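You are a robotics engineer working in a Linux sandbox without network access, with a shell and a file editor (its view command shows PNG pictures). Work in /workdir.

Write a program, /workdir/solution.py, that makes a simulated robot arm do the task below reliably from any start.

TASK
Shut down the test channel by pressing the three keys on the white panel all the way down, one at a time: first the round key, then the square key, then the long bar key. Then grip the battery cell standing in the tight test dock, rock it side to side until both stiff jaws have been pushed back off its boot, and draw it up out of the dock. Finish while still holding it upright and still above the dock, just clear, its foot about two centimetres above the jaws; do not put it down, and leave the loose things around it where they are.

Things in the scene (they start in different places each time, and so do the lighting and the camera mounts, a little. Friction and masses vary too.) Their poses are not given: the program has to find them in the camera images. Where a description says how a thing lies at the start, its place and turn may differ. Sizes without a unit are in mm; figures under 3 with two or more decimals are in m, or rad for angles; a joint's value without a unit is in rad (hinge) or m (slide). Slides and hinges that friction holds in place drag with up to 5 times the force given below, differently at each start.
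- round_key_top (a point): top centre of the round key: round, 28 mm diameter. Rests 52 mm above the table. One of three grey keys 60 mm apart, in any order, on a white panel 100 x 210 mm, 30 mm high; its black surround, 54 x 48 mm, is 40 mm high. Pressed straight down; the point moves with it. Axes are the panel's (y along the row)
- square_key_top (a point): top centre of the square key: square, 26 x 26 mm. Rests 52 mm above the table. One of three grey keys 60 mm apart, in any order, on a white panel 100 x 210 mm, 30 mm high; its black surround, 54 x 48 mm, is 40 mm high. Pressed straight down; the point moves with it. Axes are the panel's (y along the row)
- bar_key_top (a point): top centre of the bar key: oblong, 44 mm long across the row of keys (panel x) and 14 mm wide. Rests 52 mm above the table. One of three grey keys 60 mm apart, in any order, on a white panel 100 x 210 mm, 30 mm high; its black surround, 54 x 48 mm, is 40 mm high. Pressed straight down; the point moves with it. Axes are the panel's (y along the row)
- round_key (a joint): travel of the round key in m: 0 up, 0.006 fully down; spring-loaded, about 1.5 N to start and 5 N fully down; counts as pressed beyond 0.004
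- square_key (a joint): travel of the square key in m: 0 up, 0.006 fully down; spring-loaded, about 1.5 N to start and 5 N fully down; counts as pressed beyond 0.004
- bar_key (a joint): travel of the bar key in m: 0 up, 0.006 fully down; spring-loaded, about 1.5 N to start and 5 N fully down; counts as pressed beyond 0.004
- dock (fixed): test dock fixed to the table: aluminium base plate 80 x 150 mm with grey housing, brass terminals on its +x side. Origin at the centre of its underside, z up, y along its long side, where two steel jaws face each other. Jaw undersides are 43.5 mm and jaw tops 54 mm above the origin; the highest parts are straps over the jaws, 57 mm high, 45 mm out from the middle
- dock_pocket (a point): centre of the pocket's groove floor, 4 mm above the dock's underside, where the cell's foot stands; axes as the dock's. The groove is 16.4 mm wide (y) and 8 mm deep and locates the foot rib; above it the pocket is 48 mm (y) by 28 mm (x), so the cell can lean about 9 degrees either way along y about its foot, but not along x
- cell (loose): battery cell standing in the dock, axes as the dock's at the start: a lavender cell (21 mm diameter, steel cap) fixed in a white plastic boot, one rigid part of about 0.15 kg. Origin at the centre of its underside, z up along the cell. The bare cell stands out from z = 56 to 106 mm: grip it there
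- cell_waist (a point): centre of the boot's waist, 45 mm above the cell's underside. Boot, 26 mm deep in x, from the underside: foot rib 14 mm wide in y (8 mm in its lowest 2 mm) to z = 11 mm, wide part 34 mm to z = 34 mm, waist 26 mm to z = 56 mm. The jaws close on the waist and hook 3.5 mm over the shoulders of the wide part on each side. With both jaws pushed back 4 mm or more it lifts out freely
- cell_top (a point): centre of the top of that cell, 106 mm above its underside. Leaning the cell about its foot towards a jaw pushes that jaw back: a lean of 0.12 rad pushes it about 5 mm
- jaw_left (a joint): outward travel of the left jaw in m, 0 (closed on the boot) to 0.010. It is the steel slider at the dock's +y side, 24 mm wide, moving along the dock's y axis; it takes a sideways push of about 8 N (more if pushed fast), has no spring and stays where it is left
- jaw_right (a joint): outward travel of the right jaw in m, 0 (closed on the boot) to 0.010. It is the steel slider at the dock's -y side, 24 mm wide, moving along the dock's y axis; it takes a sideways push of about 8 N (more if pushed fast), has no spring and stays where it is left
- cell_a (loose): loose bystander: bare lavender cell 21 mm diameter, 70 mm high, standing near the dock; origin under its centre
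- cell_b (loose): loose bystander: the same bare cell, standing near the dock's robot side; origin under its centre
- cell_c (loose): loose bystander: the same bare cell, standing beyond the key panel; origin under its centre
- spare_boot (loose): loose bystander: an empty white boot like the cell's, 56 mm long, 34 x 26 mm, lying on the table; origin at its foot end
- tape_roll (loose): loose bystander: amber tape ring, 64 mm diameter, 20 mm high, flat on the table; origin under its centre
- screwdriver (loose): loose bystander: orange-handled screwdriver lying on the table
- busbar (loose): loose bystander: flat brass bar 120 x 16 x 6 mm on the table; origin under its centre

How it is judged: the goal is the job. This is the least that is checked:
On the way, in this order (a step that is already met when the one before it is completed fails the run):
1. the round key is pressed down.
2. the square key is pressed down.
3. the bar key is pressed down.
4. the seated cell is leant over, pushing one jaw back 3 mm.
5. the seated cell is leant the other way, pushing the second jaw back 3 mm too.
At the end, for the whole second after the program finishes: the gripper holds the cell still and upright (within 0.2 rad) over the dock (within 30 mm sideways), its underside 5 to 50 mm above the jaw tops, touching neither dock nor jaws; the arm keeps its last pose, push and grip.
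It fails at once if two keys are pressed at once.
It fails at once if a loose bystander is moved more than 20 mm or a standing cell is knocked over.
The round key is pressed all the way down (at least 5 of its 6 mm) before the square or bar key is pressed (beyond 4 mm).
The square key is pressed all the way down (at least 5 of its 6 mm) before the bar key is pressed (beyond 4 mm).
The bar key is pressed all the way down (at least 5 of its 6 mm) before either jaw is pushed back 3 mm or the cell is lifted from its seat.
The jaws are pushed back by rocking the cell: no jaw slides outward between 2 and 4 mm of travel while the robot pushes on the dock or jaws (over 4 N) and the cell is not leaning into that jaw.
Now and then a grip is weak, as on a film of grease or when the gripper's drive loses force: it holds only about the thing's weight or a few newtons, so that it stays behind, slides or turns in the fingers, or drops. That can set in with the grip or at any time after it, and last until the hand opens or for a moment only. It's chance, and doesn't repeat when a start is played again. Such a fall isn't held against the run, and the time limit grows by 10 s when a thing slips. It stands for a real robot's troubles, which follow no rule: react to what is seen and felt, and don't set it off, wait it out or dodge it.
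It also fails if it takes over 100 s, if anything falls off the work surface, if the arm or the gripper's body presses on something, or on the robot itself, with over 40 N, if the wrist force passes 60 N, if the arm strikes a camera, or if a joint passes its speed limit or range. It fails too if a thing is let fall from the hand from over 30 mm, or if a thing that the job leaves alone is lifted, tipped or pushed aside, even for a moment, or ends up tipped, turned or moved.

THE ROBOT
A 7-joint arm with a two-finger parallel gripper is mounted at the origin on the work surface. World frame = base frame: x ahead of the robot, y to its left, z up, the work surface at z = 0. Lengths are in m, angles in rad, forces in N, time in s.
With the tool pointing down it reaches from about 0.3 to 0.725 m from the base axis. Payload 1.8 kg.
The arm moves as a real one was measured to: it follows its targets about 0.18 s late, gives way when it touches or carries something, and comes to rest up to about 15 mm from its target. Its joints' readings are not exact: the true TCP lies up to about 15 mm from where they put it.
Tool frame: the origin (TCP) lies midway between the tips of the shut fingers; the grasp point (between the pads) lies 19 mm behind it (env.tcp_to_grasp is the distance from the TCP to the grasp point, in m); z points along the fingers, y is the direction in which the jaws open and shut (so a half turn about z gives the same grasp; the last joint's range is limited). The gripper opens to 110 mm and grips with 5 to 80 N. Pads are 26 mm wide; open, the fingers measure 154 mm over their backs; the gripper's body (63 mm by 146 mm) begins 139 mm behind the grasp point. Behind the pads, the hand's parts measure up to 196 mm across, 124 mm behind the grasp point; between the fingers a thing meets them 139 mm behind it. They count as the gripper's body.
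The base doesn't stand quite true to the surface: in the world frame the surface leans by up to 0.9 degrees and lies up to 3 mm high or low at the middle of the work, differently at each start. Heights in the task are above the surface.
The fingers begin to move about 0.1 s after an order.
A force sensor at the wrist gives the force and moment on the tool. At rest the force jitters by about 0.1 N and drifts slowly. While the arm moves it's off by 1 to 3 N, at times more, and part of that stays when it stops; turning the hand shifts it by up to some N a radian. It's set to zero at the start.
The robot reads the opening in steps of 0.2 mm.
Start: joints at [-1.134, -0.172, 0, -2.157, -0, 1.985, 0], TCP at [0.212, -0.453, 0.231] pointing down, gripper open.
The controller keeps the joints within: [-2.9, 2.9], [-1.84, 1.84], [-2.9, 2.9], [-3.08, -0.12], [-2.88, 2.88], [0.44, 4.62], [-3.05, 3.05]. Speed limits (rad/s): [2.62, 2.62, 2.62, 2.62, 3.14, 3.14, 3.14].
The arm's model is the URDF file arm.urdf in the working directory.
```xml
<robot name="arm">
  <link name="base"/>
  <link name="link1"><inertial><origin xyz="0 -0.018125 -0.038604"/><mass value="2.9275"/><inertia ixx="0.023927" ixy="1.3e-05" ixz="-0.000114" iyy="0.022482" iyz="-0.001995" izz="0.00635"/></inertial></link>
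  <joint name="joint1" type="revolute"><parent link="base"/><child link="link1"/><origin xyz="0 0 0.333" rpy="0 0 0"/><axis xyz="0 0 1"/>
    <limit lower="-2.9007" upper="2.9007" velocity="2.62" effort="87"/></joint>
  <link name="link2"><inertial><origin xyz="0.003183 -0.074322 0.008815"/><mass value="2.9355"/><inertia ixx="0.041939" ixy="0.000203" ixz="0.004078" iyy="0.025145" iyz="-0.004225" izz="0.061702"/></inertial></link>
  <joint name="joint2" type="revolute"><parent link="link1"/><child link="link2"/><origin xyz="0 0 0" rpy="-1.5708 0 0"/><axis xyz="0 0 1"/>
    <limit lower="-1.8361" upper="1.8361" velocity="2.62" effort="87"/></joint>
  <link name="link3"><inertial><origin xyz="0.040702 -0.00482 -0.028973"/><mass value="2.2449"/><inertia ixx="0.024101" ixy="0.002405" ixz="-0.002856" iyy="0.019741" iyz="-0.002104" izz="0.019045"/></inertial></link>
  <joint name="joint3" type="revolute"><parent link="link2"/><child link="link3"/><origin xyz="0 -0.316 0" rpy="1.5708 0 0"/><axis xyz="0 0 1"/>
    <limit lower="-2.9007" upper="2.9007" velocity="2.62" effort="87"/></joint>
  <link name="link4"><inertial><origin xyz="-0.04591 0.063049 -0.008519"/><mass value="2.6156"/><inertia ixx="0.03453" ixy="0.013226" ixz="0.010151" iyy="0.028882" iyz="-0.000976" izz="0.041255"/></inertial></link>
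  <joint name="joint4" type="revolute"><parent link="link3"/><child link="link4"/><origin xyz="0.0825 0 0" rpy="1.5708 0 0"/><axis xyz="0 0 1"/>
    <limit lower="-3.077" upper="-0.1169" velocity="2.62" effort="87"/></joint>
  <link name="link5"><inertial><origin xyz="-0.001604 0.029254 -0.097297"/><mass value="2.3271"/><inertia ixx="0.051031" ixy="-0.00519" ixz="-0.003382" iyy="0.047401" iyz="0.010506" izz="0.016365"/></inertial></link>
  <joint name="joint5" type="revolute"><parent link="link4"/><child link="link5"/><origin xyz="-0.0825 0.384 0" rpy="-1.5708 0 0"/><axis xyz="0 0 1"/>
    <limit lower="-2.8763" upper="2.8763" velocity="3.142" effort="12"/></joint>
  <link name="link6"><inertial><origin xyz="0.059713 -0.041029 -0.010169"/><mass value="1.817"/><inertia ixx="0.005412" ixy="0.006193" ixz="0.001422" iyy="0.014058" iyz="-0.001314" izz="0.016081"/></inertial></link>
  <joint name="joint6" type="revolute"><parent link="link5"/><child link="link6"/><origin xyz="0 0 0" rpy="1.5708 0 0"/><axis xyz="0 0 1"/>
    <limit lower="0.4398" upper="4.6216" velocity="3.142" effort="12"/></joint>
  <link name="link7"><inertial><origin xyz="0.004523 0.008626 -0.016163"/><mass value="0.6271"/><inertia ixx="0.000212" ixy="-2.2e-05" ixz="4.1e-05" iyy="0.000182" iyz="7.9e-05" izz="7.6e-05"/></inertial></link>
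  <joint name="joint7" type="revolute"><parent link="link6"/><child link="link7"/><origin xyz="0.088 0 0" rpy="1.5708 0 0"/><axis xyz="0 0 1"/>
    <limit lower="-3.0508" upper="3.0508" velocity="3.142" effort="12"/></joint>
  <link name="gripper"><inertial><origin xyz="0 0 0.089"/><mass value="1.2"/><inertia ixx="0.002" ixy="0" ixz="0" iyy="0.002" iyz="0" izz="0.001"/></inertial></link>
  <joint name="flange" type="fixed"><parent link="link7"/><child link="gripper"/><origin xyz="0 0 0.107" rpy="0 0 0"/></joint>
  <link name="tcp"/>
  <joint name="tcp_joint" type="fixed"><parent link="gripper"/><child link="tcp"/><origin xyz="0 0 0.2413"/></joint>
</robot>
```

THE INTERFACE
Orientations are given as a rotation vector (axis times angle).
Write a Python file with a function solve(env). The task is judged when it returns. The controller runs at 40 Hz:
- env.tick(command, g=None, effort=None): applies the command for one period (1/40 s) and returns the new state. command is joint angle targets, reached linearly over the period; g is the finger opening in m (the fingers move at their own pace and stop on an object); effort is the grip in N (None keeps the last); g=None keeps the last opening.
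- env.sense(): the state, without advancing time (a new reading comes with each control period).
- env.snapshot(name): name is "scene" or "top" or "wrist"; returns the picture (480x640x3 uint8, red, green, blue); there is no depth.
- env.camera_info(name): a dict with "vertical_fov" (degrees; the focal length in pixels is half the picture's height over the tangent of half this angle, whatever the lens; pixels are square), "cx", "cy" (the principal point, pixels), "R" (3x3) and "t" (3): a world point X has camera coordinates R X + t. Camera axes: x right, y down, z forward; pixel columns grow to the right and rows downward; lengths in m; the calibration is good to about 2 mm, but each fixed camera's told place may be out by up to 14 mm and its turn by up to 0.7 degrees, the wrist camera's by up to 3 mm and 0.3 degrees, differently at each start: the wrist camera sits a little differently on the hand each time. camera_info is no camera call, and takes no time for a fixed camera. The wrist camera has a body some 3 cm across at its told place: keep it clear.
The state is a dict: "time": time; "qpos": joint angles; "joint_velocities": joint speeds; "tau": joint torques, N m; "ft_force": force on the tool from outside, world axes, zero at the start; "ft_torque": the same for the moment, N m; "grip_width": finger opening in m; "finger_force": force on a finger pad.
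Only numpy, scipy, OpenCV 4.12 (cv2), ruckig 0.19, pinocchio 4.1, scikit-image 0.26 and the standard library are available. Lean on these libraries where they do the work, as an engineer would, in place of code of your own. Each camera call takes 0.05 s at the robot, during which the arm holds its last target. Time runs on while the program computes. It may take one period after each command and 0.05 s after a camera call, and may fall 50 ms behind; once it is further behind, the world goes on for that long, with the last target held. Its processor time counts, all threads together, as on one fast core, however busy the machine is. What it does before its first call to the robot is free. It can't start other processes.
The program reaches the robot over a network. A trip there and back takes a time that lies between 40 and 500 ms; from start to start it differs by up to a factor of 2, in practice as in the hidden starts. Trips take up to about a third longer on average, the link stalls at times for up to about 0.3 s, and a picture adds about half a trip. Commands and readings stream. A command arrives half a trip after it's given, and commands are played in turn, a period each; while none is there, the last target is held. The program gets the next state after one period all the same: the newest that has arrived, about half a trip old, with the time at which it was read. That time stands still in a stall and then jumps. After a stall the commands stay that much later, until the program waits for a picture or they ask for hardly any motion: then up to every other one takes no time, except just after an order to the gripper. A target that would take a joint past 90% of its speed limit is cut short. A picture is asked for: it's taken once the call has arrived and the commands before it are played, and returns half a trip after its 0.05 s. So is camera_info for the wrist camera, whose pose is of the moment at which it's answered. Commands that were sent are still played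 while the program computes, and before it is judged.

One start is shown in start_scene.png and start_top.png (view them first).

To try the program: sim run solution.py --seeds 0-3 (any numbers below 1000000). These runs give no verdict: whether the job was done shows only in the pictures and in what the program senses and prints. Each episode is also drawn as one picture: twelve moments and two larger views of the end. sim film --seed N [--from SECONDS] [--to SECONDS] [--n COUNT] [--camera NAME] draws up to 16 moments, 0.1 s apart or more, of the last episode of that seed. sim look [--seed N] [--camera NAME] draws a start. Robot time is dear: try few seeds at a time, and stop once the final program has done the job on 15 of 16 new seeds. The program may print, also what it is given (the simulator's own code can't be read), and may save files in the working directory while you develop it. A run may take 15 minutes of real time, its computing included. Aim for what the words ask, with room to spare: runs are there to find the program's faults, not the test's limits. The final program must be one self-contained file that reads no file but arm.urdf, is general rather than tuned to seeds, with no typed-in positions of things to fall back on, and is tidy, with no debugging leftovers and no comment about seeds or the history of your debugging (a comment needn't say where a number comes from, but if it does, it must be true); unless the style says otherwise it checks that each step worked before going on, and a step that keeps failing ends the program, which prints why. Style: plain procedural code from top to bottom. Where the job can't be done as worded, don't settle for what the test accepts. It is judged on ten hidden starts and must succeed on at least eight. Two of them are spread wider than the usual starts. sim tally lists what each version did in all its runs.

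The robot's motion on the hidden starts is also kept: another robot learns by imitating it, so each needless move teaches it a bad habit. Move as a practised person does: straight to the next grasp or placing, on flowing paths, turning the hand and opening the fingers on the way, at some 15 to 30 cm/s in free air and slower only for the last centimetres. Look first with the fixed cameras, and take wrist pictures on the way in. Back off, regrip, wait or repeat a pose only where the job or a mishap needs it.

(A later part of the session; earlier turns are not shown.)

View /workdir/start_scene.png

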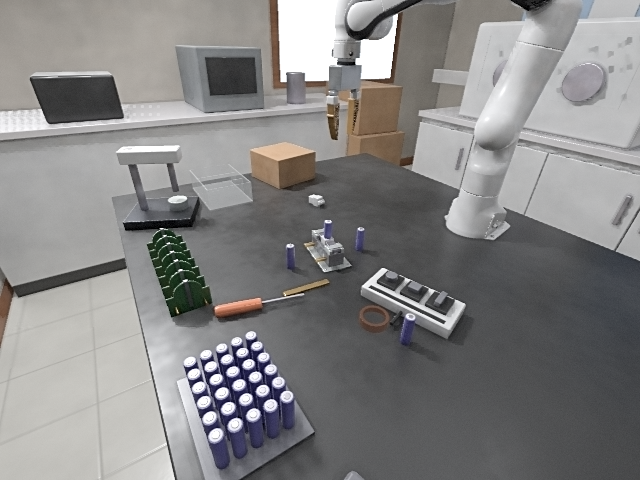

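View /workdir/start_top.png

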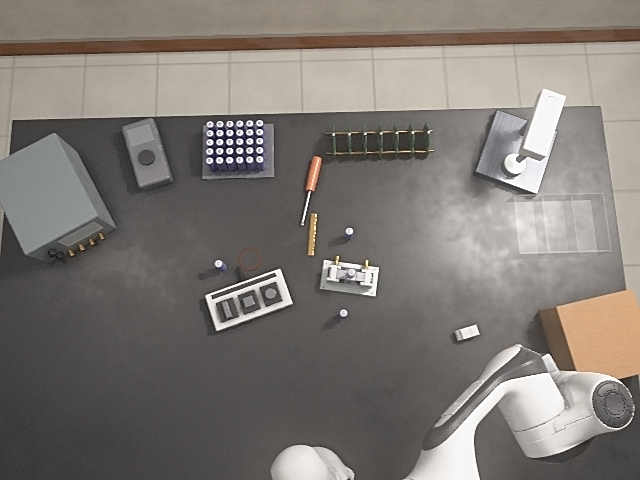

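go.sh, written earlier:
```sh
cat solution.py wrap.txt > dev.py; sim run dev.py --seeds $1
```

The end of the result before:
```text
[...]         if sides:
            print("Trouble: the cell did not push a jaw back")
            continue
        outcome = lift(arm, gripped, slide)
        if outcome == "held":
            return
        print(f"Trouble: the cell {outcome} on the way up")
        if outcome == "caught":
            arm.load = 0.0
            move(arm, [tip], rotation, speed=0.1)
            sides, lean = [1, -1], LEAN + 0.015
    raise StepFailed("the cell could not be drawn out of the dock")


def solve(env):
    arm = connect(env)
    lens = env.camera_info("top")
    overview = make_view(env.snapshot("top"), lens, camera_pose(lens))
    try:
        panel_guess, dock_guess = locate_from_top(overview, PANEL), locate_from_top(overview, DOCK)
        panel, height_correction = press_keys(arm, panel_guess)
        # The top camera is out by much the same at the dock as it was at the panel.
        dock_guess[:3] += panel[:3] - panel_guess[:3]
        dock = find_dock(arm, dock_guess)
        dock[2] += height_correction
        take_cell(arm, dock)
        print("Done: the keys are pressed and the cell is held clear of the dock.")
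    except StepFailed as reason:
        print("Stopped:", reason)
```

```bash
cd /workdir; sed -i '/map_coordinates/d' solution.py
cat > sheet.py <<'E'
import sys,re,cv2,numpy as np
F=re.findall(r'seed (\d+) drawn, picture: (\S+)',open(sys.argv[1]).read()); T=[]
for s,f in F:
    im=cv2.imread(f); t=np.hstack([im[760:1060,130:430],im[790:1090,740:1060]]); cv2.putText(t,s,(5,25),0,.8,(0,255,255),2); T.append(t)
T+=[T[0]*0]*(-len(T)%3)
cv2.imwrite('m.png',np.vstack([np.hstack(T[i:i+3]) for i in range(0,len(T),3)]))
E
sim run solution.py --seeds 500-507 | tee f1.txt | grep -v drawn; python3 sheet.py f1.txt
```

View /workdir/m.png

```text
seed 500: ran (20.56 s, 0.35 s of it while the program computed)
  peaks (forces smoothed over 0.04 s; joint_speed as a share of its limit): {'wrist_N': 14.14, 'joint_speed': 0.28}
  printed:
    Done: the keys are pressed and the cell is held clear of the dock.
seed 501: ran (21.85 s, 0.28 s of it while the program computed)
  peaks (forces smoothed over 0.04 s; joint_speed as a share of its limit): {'wrist_N': 15.49, 'joint_speed': 0.3}
  printed:
    Done: the keys are pressed and the cell is held clear of the dock.
seed 502: ran (23.64 s, 0.56 s of it while the program computed)
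  peaks (forces smoothed over 0.04 s; joint_speed as a share of its limit): {'wrist_N': 14.6, 'joint_speed': 0.32}
  printed:
    Done: the keys are pressed and the cell is held clear of the dock.
seed 503: ran (21.66 s, 0.27 s of it while the program computed)
  peaks (forces smoothed over 0.04 s; joint_speed as a share of its limit): {'wrist_N': 14.72, 'joint_speed': 0.38}
  printed:
    Done: the keys are pressed and the cell is held clear of the dock.
seed 504: ran (22.41 s, 0.26 s of it while the program computed)
  peaks (forces smoothed over 0.04 s; joint_speed as a share of its limit): {'wrist_N': 15.32, 'joint_speed': 0.39}
  printed:
    Done: the keys are pressed and the cell is held clear of the dock.
seed 505: ran (20.76 s, 0.26 s of it while the program computed)
  peaks (forces smoothed over 0.04 s; joint_speed as a share of its limit): {'wrist_N': 16.82, 'joint_speed': 0.32}
  printed:
    Done: the keys are pressed and the cell is held clear of the dock.
seed 506: ran (21.01 s, 0.23 s of it while the program computed)
  peaks (forces smoothed over 0.04 s; joint_speed as a share of its limit): {'wrist_N': 13.39, 'joint_speed': 0.3}
  printed:
    Done: the keys are pressed and the cell is held clear of the dock.
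seed 507: ran (20.3 s, 0.24 s of it while the program computed)
  peaks (forces smoothed over 0.04 s; joint_speed as a share of its limit): {'wrist_N': 17.09, 'joint_speed': 0.32}
  printed:
    Done: the keys are pressed and the cell is held clear of the dock.
8 run
```

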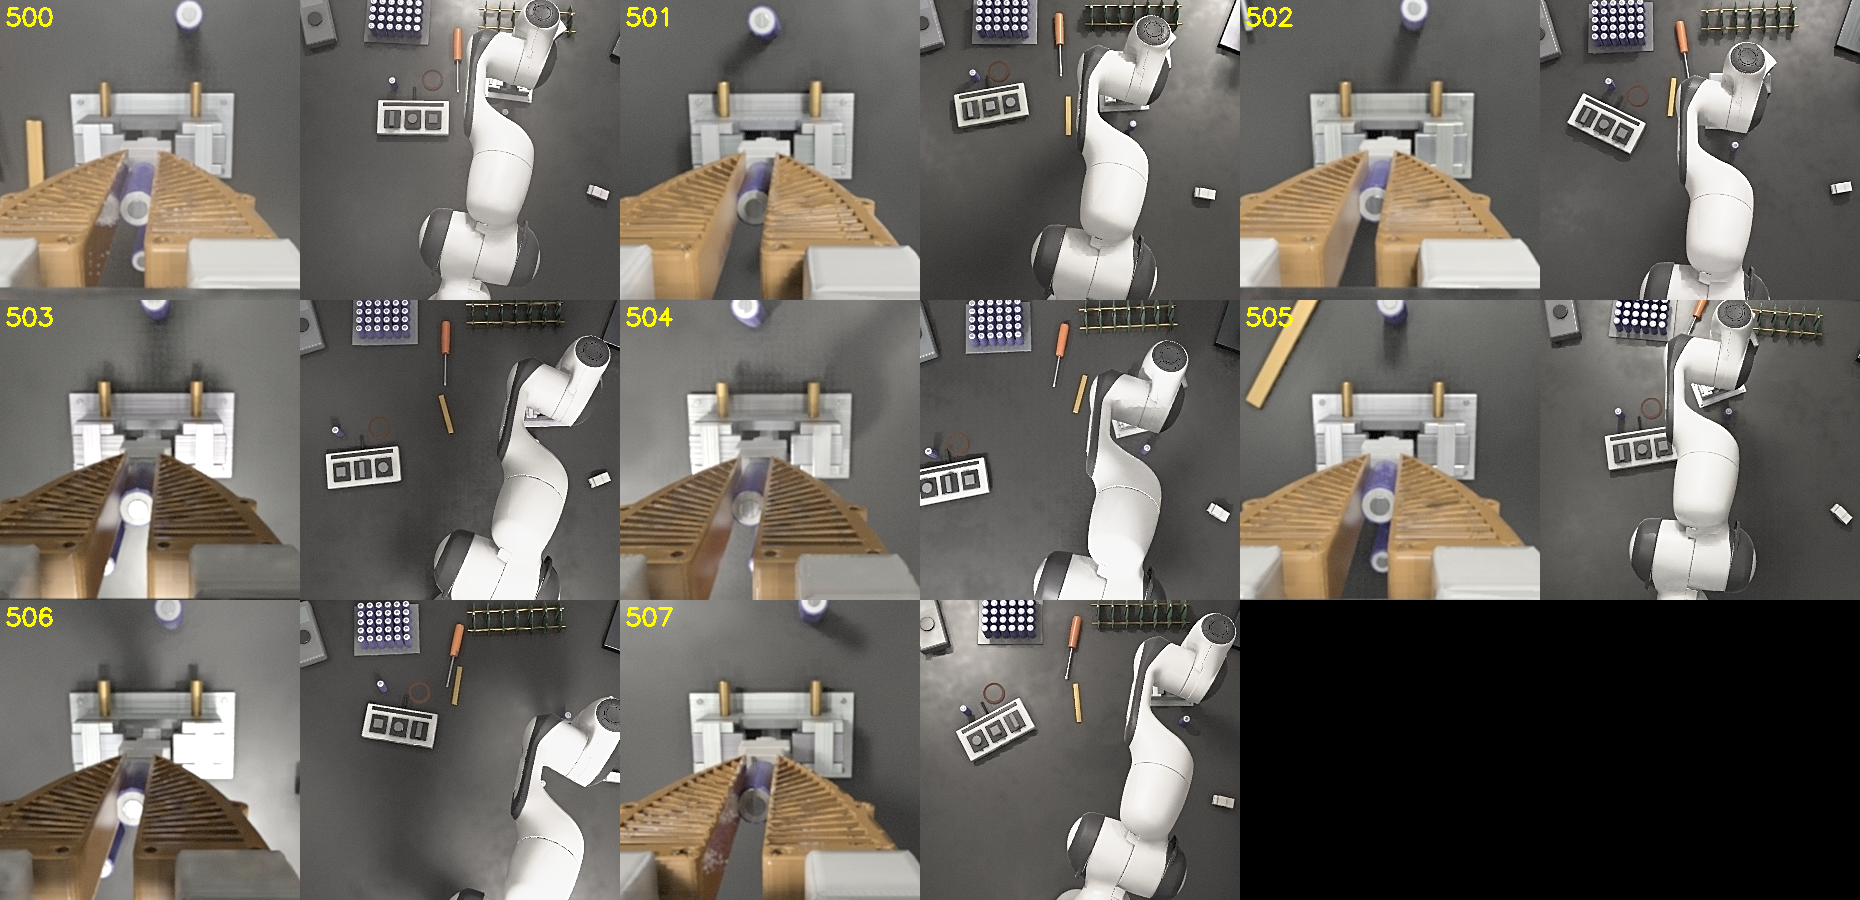

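```bash
cd /workdir; sim run solution.py --seeds 508-515 | tee f2.txt | grep -v drawn; python3 sheet.py f2.txt; cp $(sim film --seed 508 --from 4.5 --to 10.5 --n 16 --camera wrist | awk '{print $2}') m2.png; sim tally | tail -8
```

View /workdir/m.png

View /workdir/m2.png

```text
seed 508: ran (19.19 s, 0.25 s of it while the program computed)
  peaks (forces smoothed over 0.04 s; joint_speed as a share of its limit): {'wrist_N': 13.3, 'joint_speed': 0.31}
  printed:
    Done: the keys are pressed and the cell is held clear of the dock.
seed 509: ran (19.77 s, 0.25 s of it while the program computed)
  peaks (forces smoothed over 0.04 s; joint_speed as a share of its limit): {'wrist_N': 15.27, 'joint_speed': 0.35}
  printed:
    Done: the keys are pressed and the cell is held clear of the dock.
seed 510: ran (20.91 s, 0.28 s of it while the program computed)
  peaks (forces smoothed over 0.04 s; joint_speed as a share of its limit): {'wrist_N': 15.28, 'joint_speed': 0.34}
  printed:
    Done: the keys are pressed and the cell is held clear of the dock.
seed 511: ran (20.76 s, 0.27 s of it while the program computed)
  peaks (forces smoothed over 0.04 s; joint_speed as a share of its limit): {'wrist_N': 16.24, 'joint_speed': 0.34}
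  printed:
    Done: the keys are pressed and the cell is held clear of the dock.
seed 512: ran (23.87 s, 0.42 s of it while the program computed)
  peaks (forces smoothed over 0.04 s; joint_speed as a share of its limit): {'wrist_N': 12.96, 'joint_speed': 0.39}
  printed:
    Trouble: the cell slipped on the way up
    Done: the keys are pressed and the cell is held clear of the dock.
seed 513: ran (23.42 s, 0.4 s of it while the program computed)
  peaks (forces smoothed over 0.04 s; joint_speed as a share of its limit): {'wrist_N': 12.83, 'joint_speed': 0.28}
  printed:
    Trouble: the cell did not push a jaw back
    Done: the keys are pressed and the cell is held clear of the dock.
seed 514: ran (20.82 s, 0.24 s of it while the program computed)
  peaks (forces smoothed over 0.04 s; joint_speed as a share of its limit): {'wrist_N': 14.92, 'joint_speed': 0.38}
  printed:
    Done: the keys are pressed and the cell is held clear of the dock.
seed 515: ran (21.62 s, 0.26 s of it while the program computed)
  peaks (forces smoothed over 0.04 s; joint_speed as a share of its limit): {'wrist_N': 16.77, 'joint_speed': 0.37}
  printed:
    Done: the keys are pressed and the cell is held clear of the dock.
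8 run
version 16, inj_behind.py: 1 runs, on seeds 22; peak wrist force 16 N, highest fall 1 mm, largest shift of a thing to be left alone 0 mm
version 17, inj_weak.py: 1 runs, on seeds 21; peak wrist force 16 N, highest fall 20 mm, largest shift of a thing to be left alone 28 mm
version 18, inj_behind.py: 1 runs, on seeds 22; peak wrist force 16 N, highest fall 1 mm, largest shift of a thing to be left alone 0 mm
version 19, inj_drop.py: 1 runs, on seeds 23; peak wrist force 13 N, highest fall 47 mm, largest shift of a thing to be left alone 0 mm
version 20, inj_rockweak.py: 1 runs, on seeds 24; peak wrist force 14 N, highest fall 0 mm, largest shift of a thing to be left alone 0 mm
version 21, inj_weak.py: 2 runs, on seeds 21,25; peak wrist force 17 N, highest fall 0 mm, largest shift of a thing to be left alone 0 mm
version 22, inj_drop.py: 1 runs, on seeds 26; peak wrist force 13 N, highest fall 42 mm, largest shift of a thing to be left alone 0 mm
version 23, solution.py as it stands: 16 runs, on seeds 500-515; peak wrist force 17 N, highest fall 0 mm, largest shift of a thing to be left alone 0 mm
```

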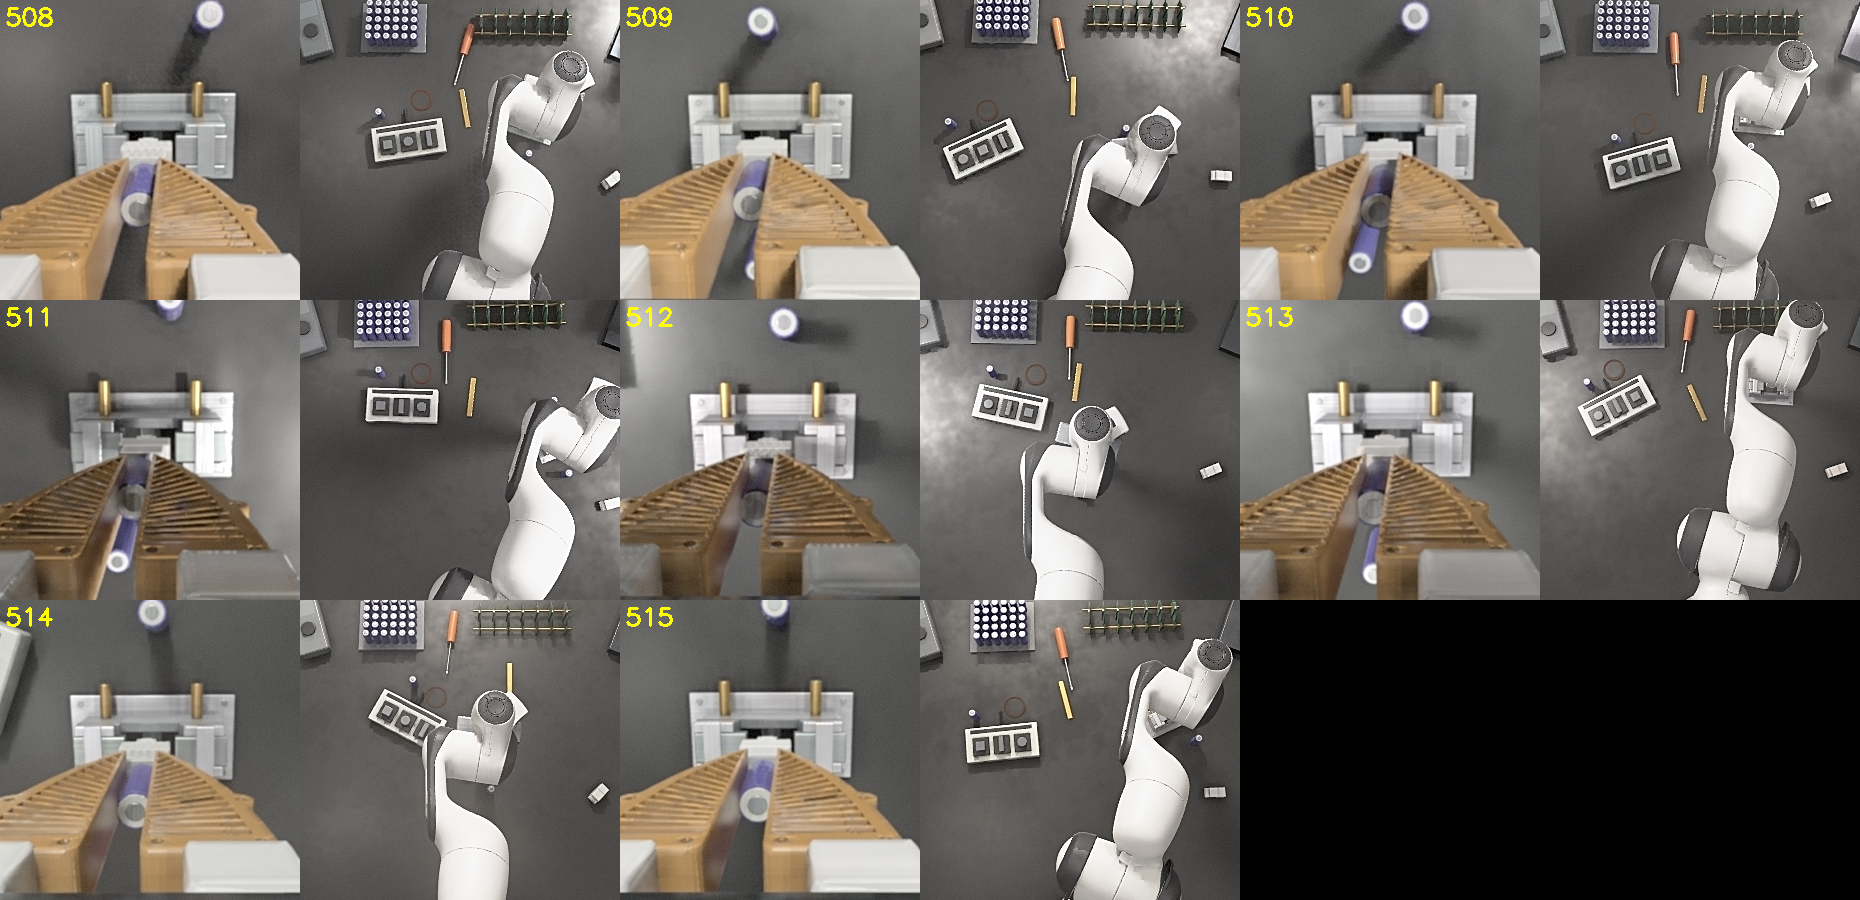

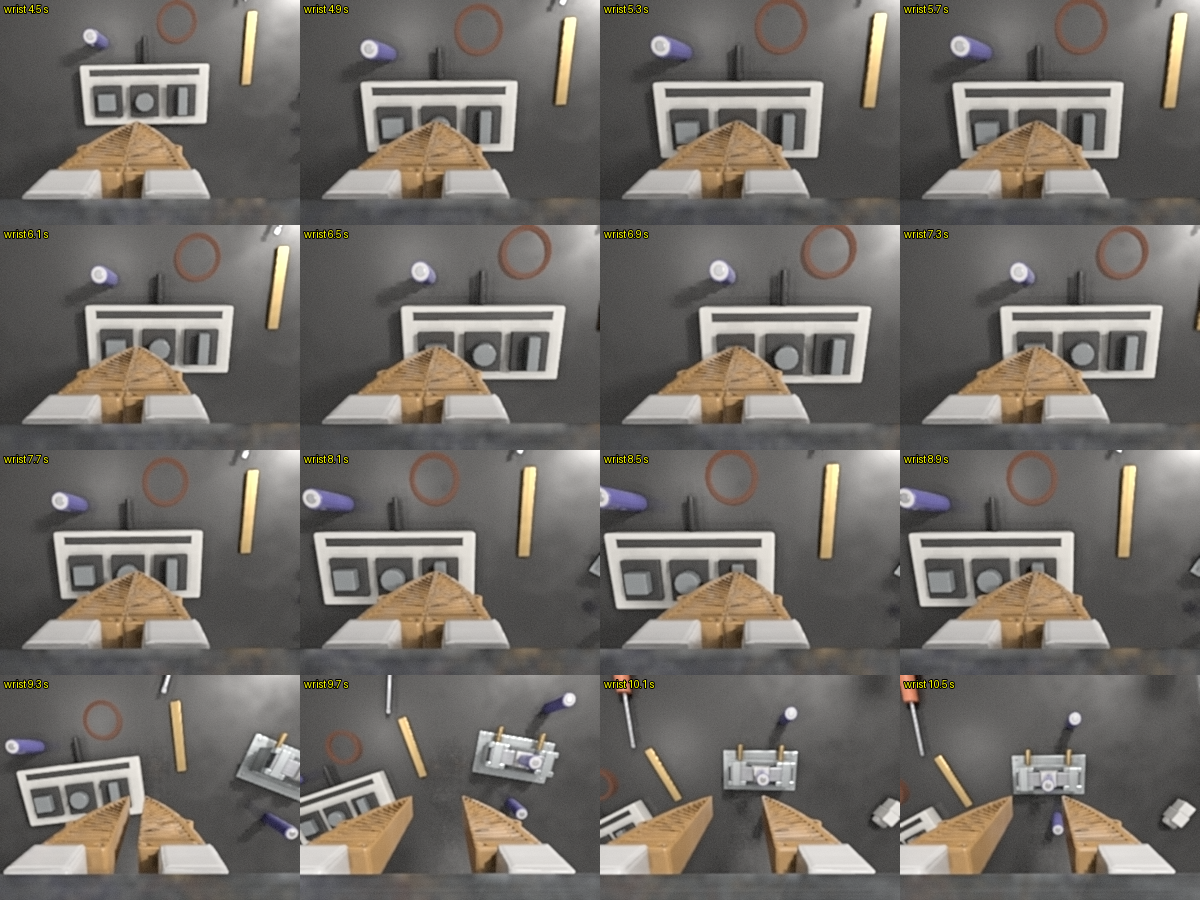

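```bash
cd /workdir; a=$(sim film --seed 512 --from 15.5 --to 23 --n 12 --camera wrist | awk '{print $2}'); b=$(sim film --seed 513 --from 13.5 --to 22.5 --n 12 --camera wrist | awk '{print $2}'); python3 -c "
import cv2,numpy as np
cv2.imwrite('m.png',np.vstack([cv2.imread('$a'),cv2.imread('$b')]))"; sim tally; mkdir -p scratch; mv e0.py e1.py r?.py t[tmw]*.py touch.py inj* an.py lg.py fr.py ph.py sheet.py dev.py wrap.txt go.sh solution_dev.txt out.txt f?.txt d tops m2.png scratch/; ls
```

View /workdir/m.png

```text
versions 1-11: 19 runs
version 12, inj_slide.py: 1 runs, on seeds 16; peak wrist force 11 N, highest fall 0 mm, largest shift of a thing to be left alone 0 mm
version 13, touch.py: 3 runs, on seeds 17-19; peak wrist force 12 N, highest fall 0 mm, largest shift of a thing to be left alone 0 mm
version 14, inj_drop.py: 2 runs, on seeds 14,20; peak wrist force 19 N, highest fall 25 mm, largest shift of a thing to be left alone 0 mm
version 15, inj_weak.py: 1 runs, on seeds 21; peak wrist force 16 N, highest fall 12 mm, largest shift of a thing to be left alone 0 mm
version 16, inj_behind.py: 1 runs, on seeds 22; peak wrist force 16 N, highest fall 1 mm, largest shift of a thing to be left alone 0 mm
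version 17, inj_weak.py: 1 runs, on seeds 21; peak wrist force 16 N, highest fall 20 mm, largest shift of a thing to be left alone 28 mm
version 18, inj_behind.py: 1 runs, on seeds 22; peak wrist force 16 N, highest fall 1 mm, largest shift of a thing to be left alone 0 mm
version 19, inj_drop.py: 1 runs, on seeds 23; peak wrist force 13 N, highest fall 47 mm, largest shift of a thing to be left alone 0 mm
version 20, inj_rockweak.py: 1 runs, on seeds 24; peak wrist force 14 N, highest fall 0 mm, largest shift of a thing to be left alone 0 mm
version 21, inj_weak.py: 2 runs, on seeds 21,25; peak wrist force 17 N, highest fall 0 mm, largest shift of a thing to be left alone 0 mm
version 22, inj_drop.py: 1 runs, on seeds 26; peak wrist force 13 N, highest fall 42 mm, largest shift of a thing to be left alone 0 mm
version 23, solution.py as it stands: 16 runs, on seeds 500-515; peak wrist force 17 N, highest fall 0 mm, largest shift of a thing to be left alone 0 mm
arm.urdf
m.png
pics
scratch
solution.py
start_scene.png
start_top.png
```

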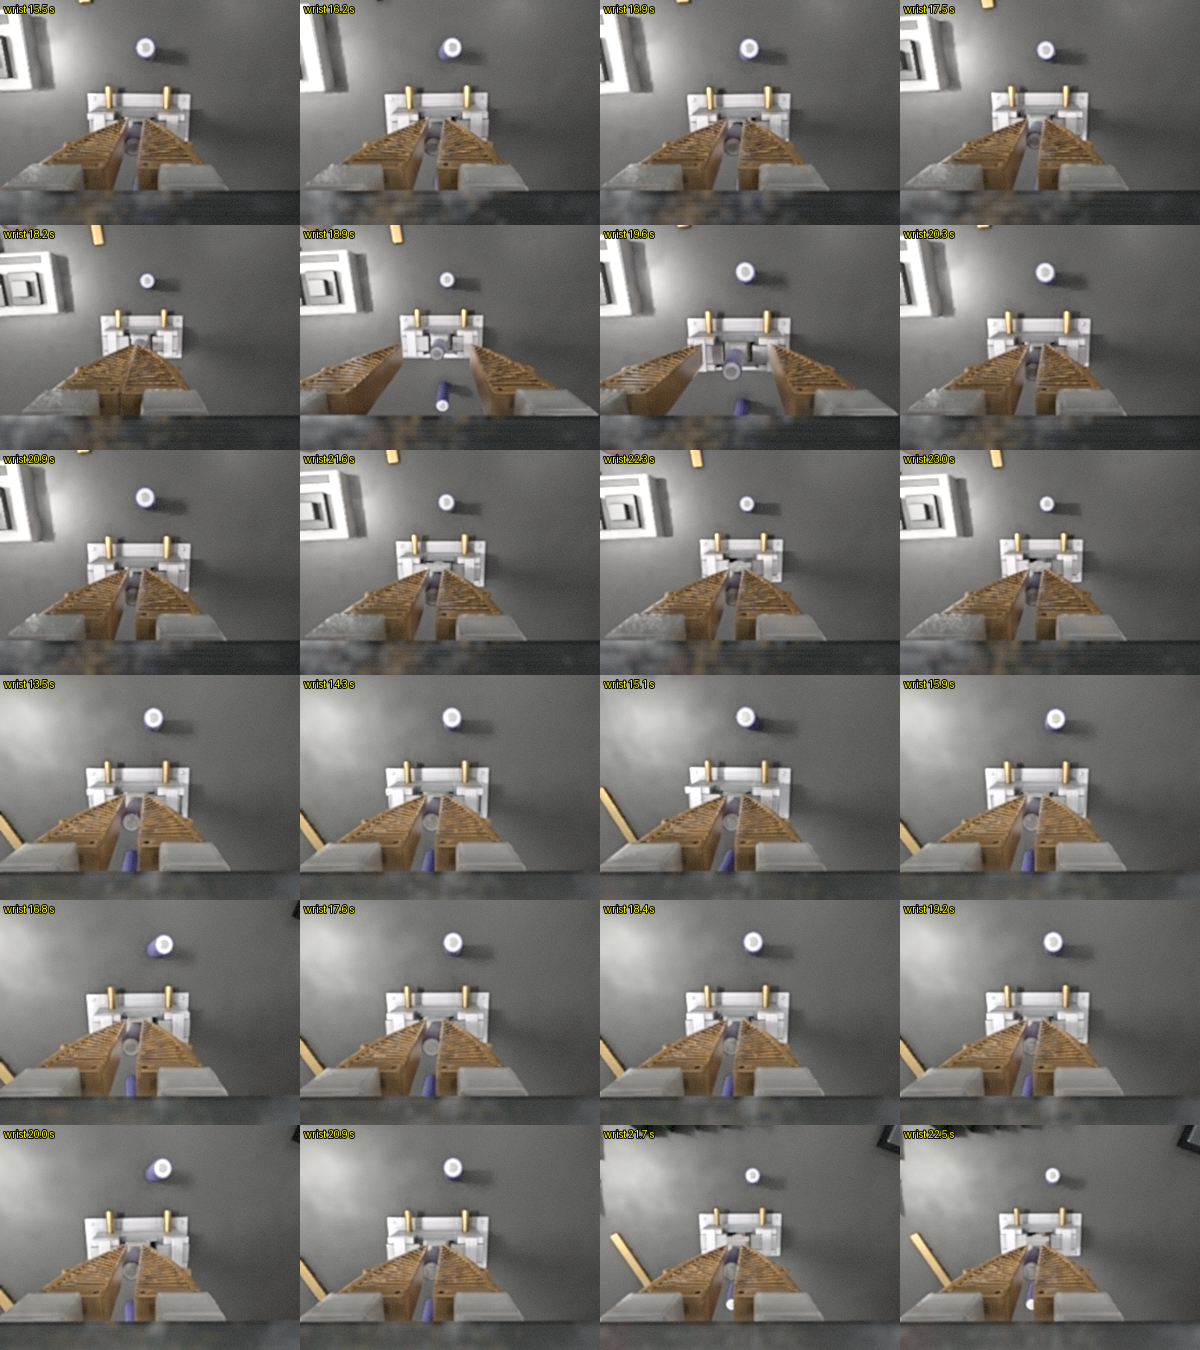

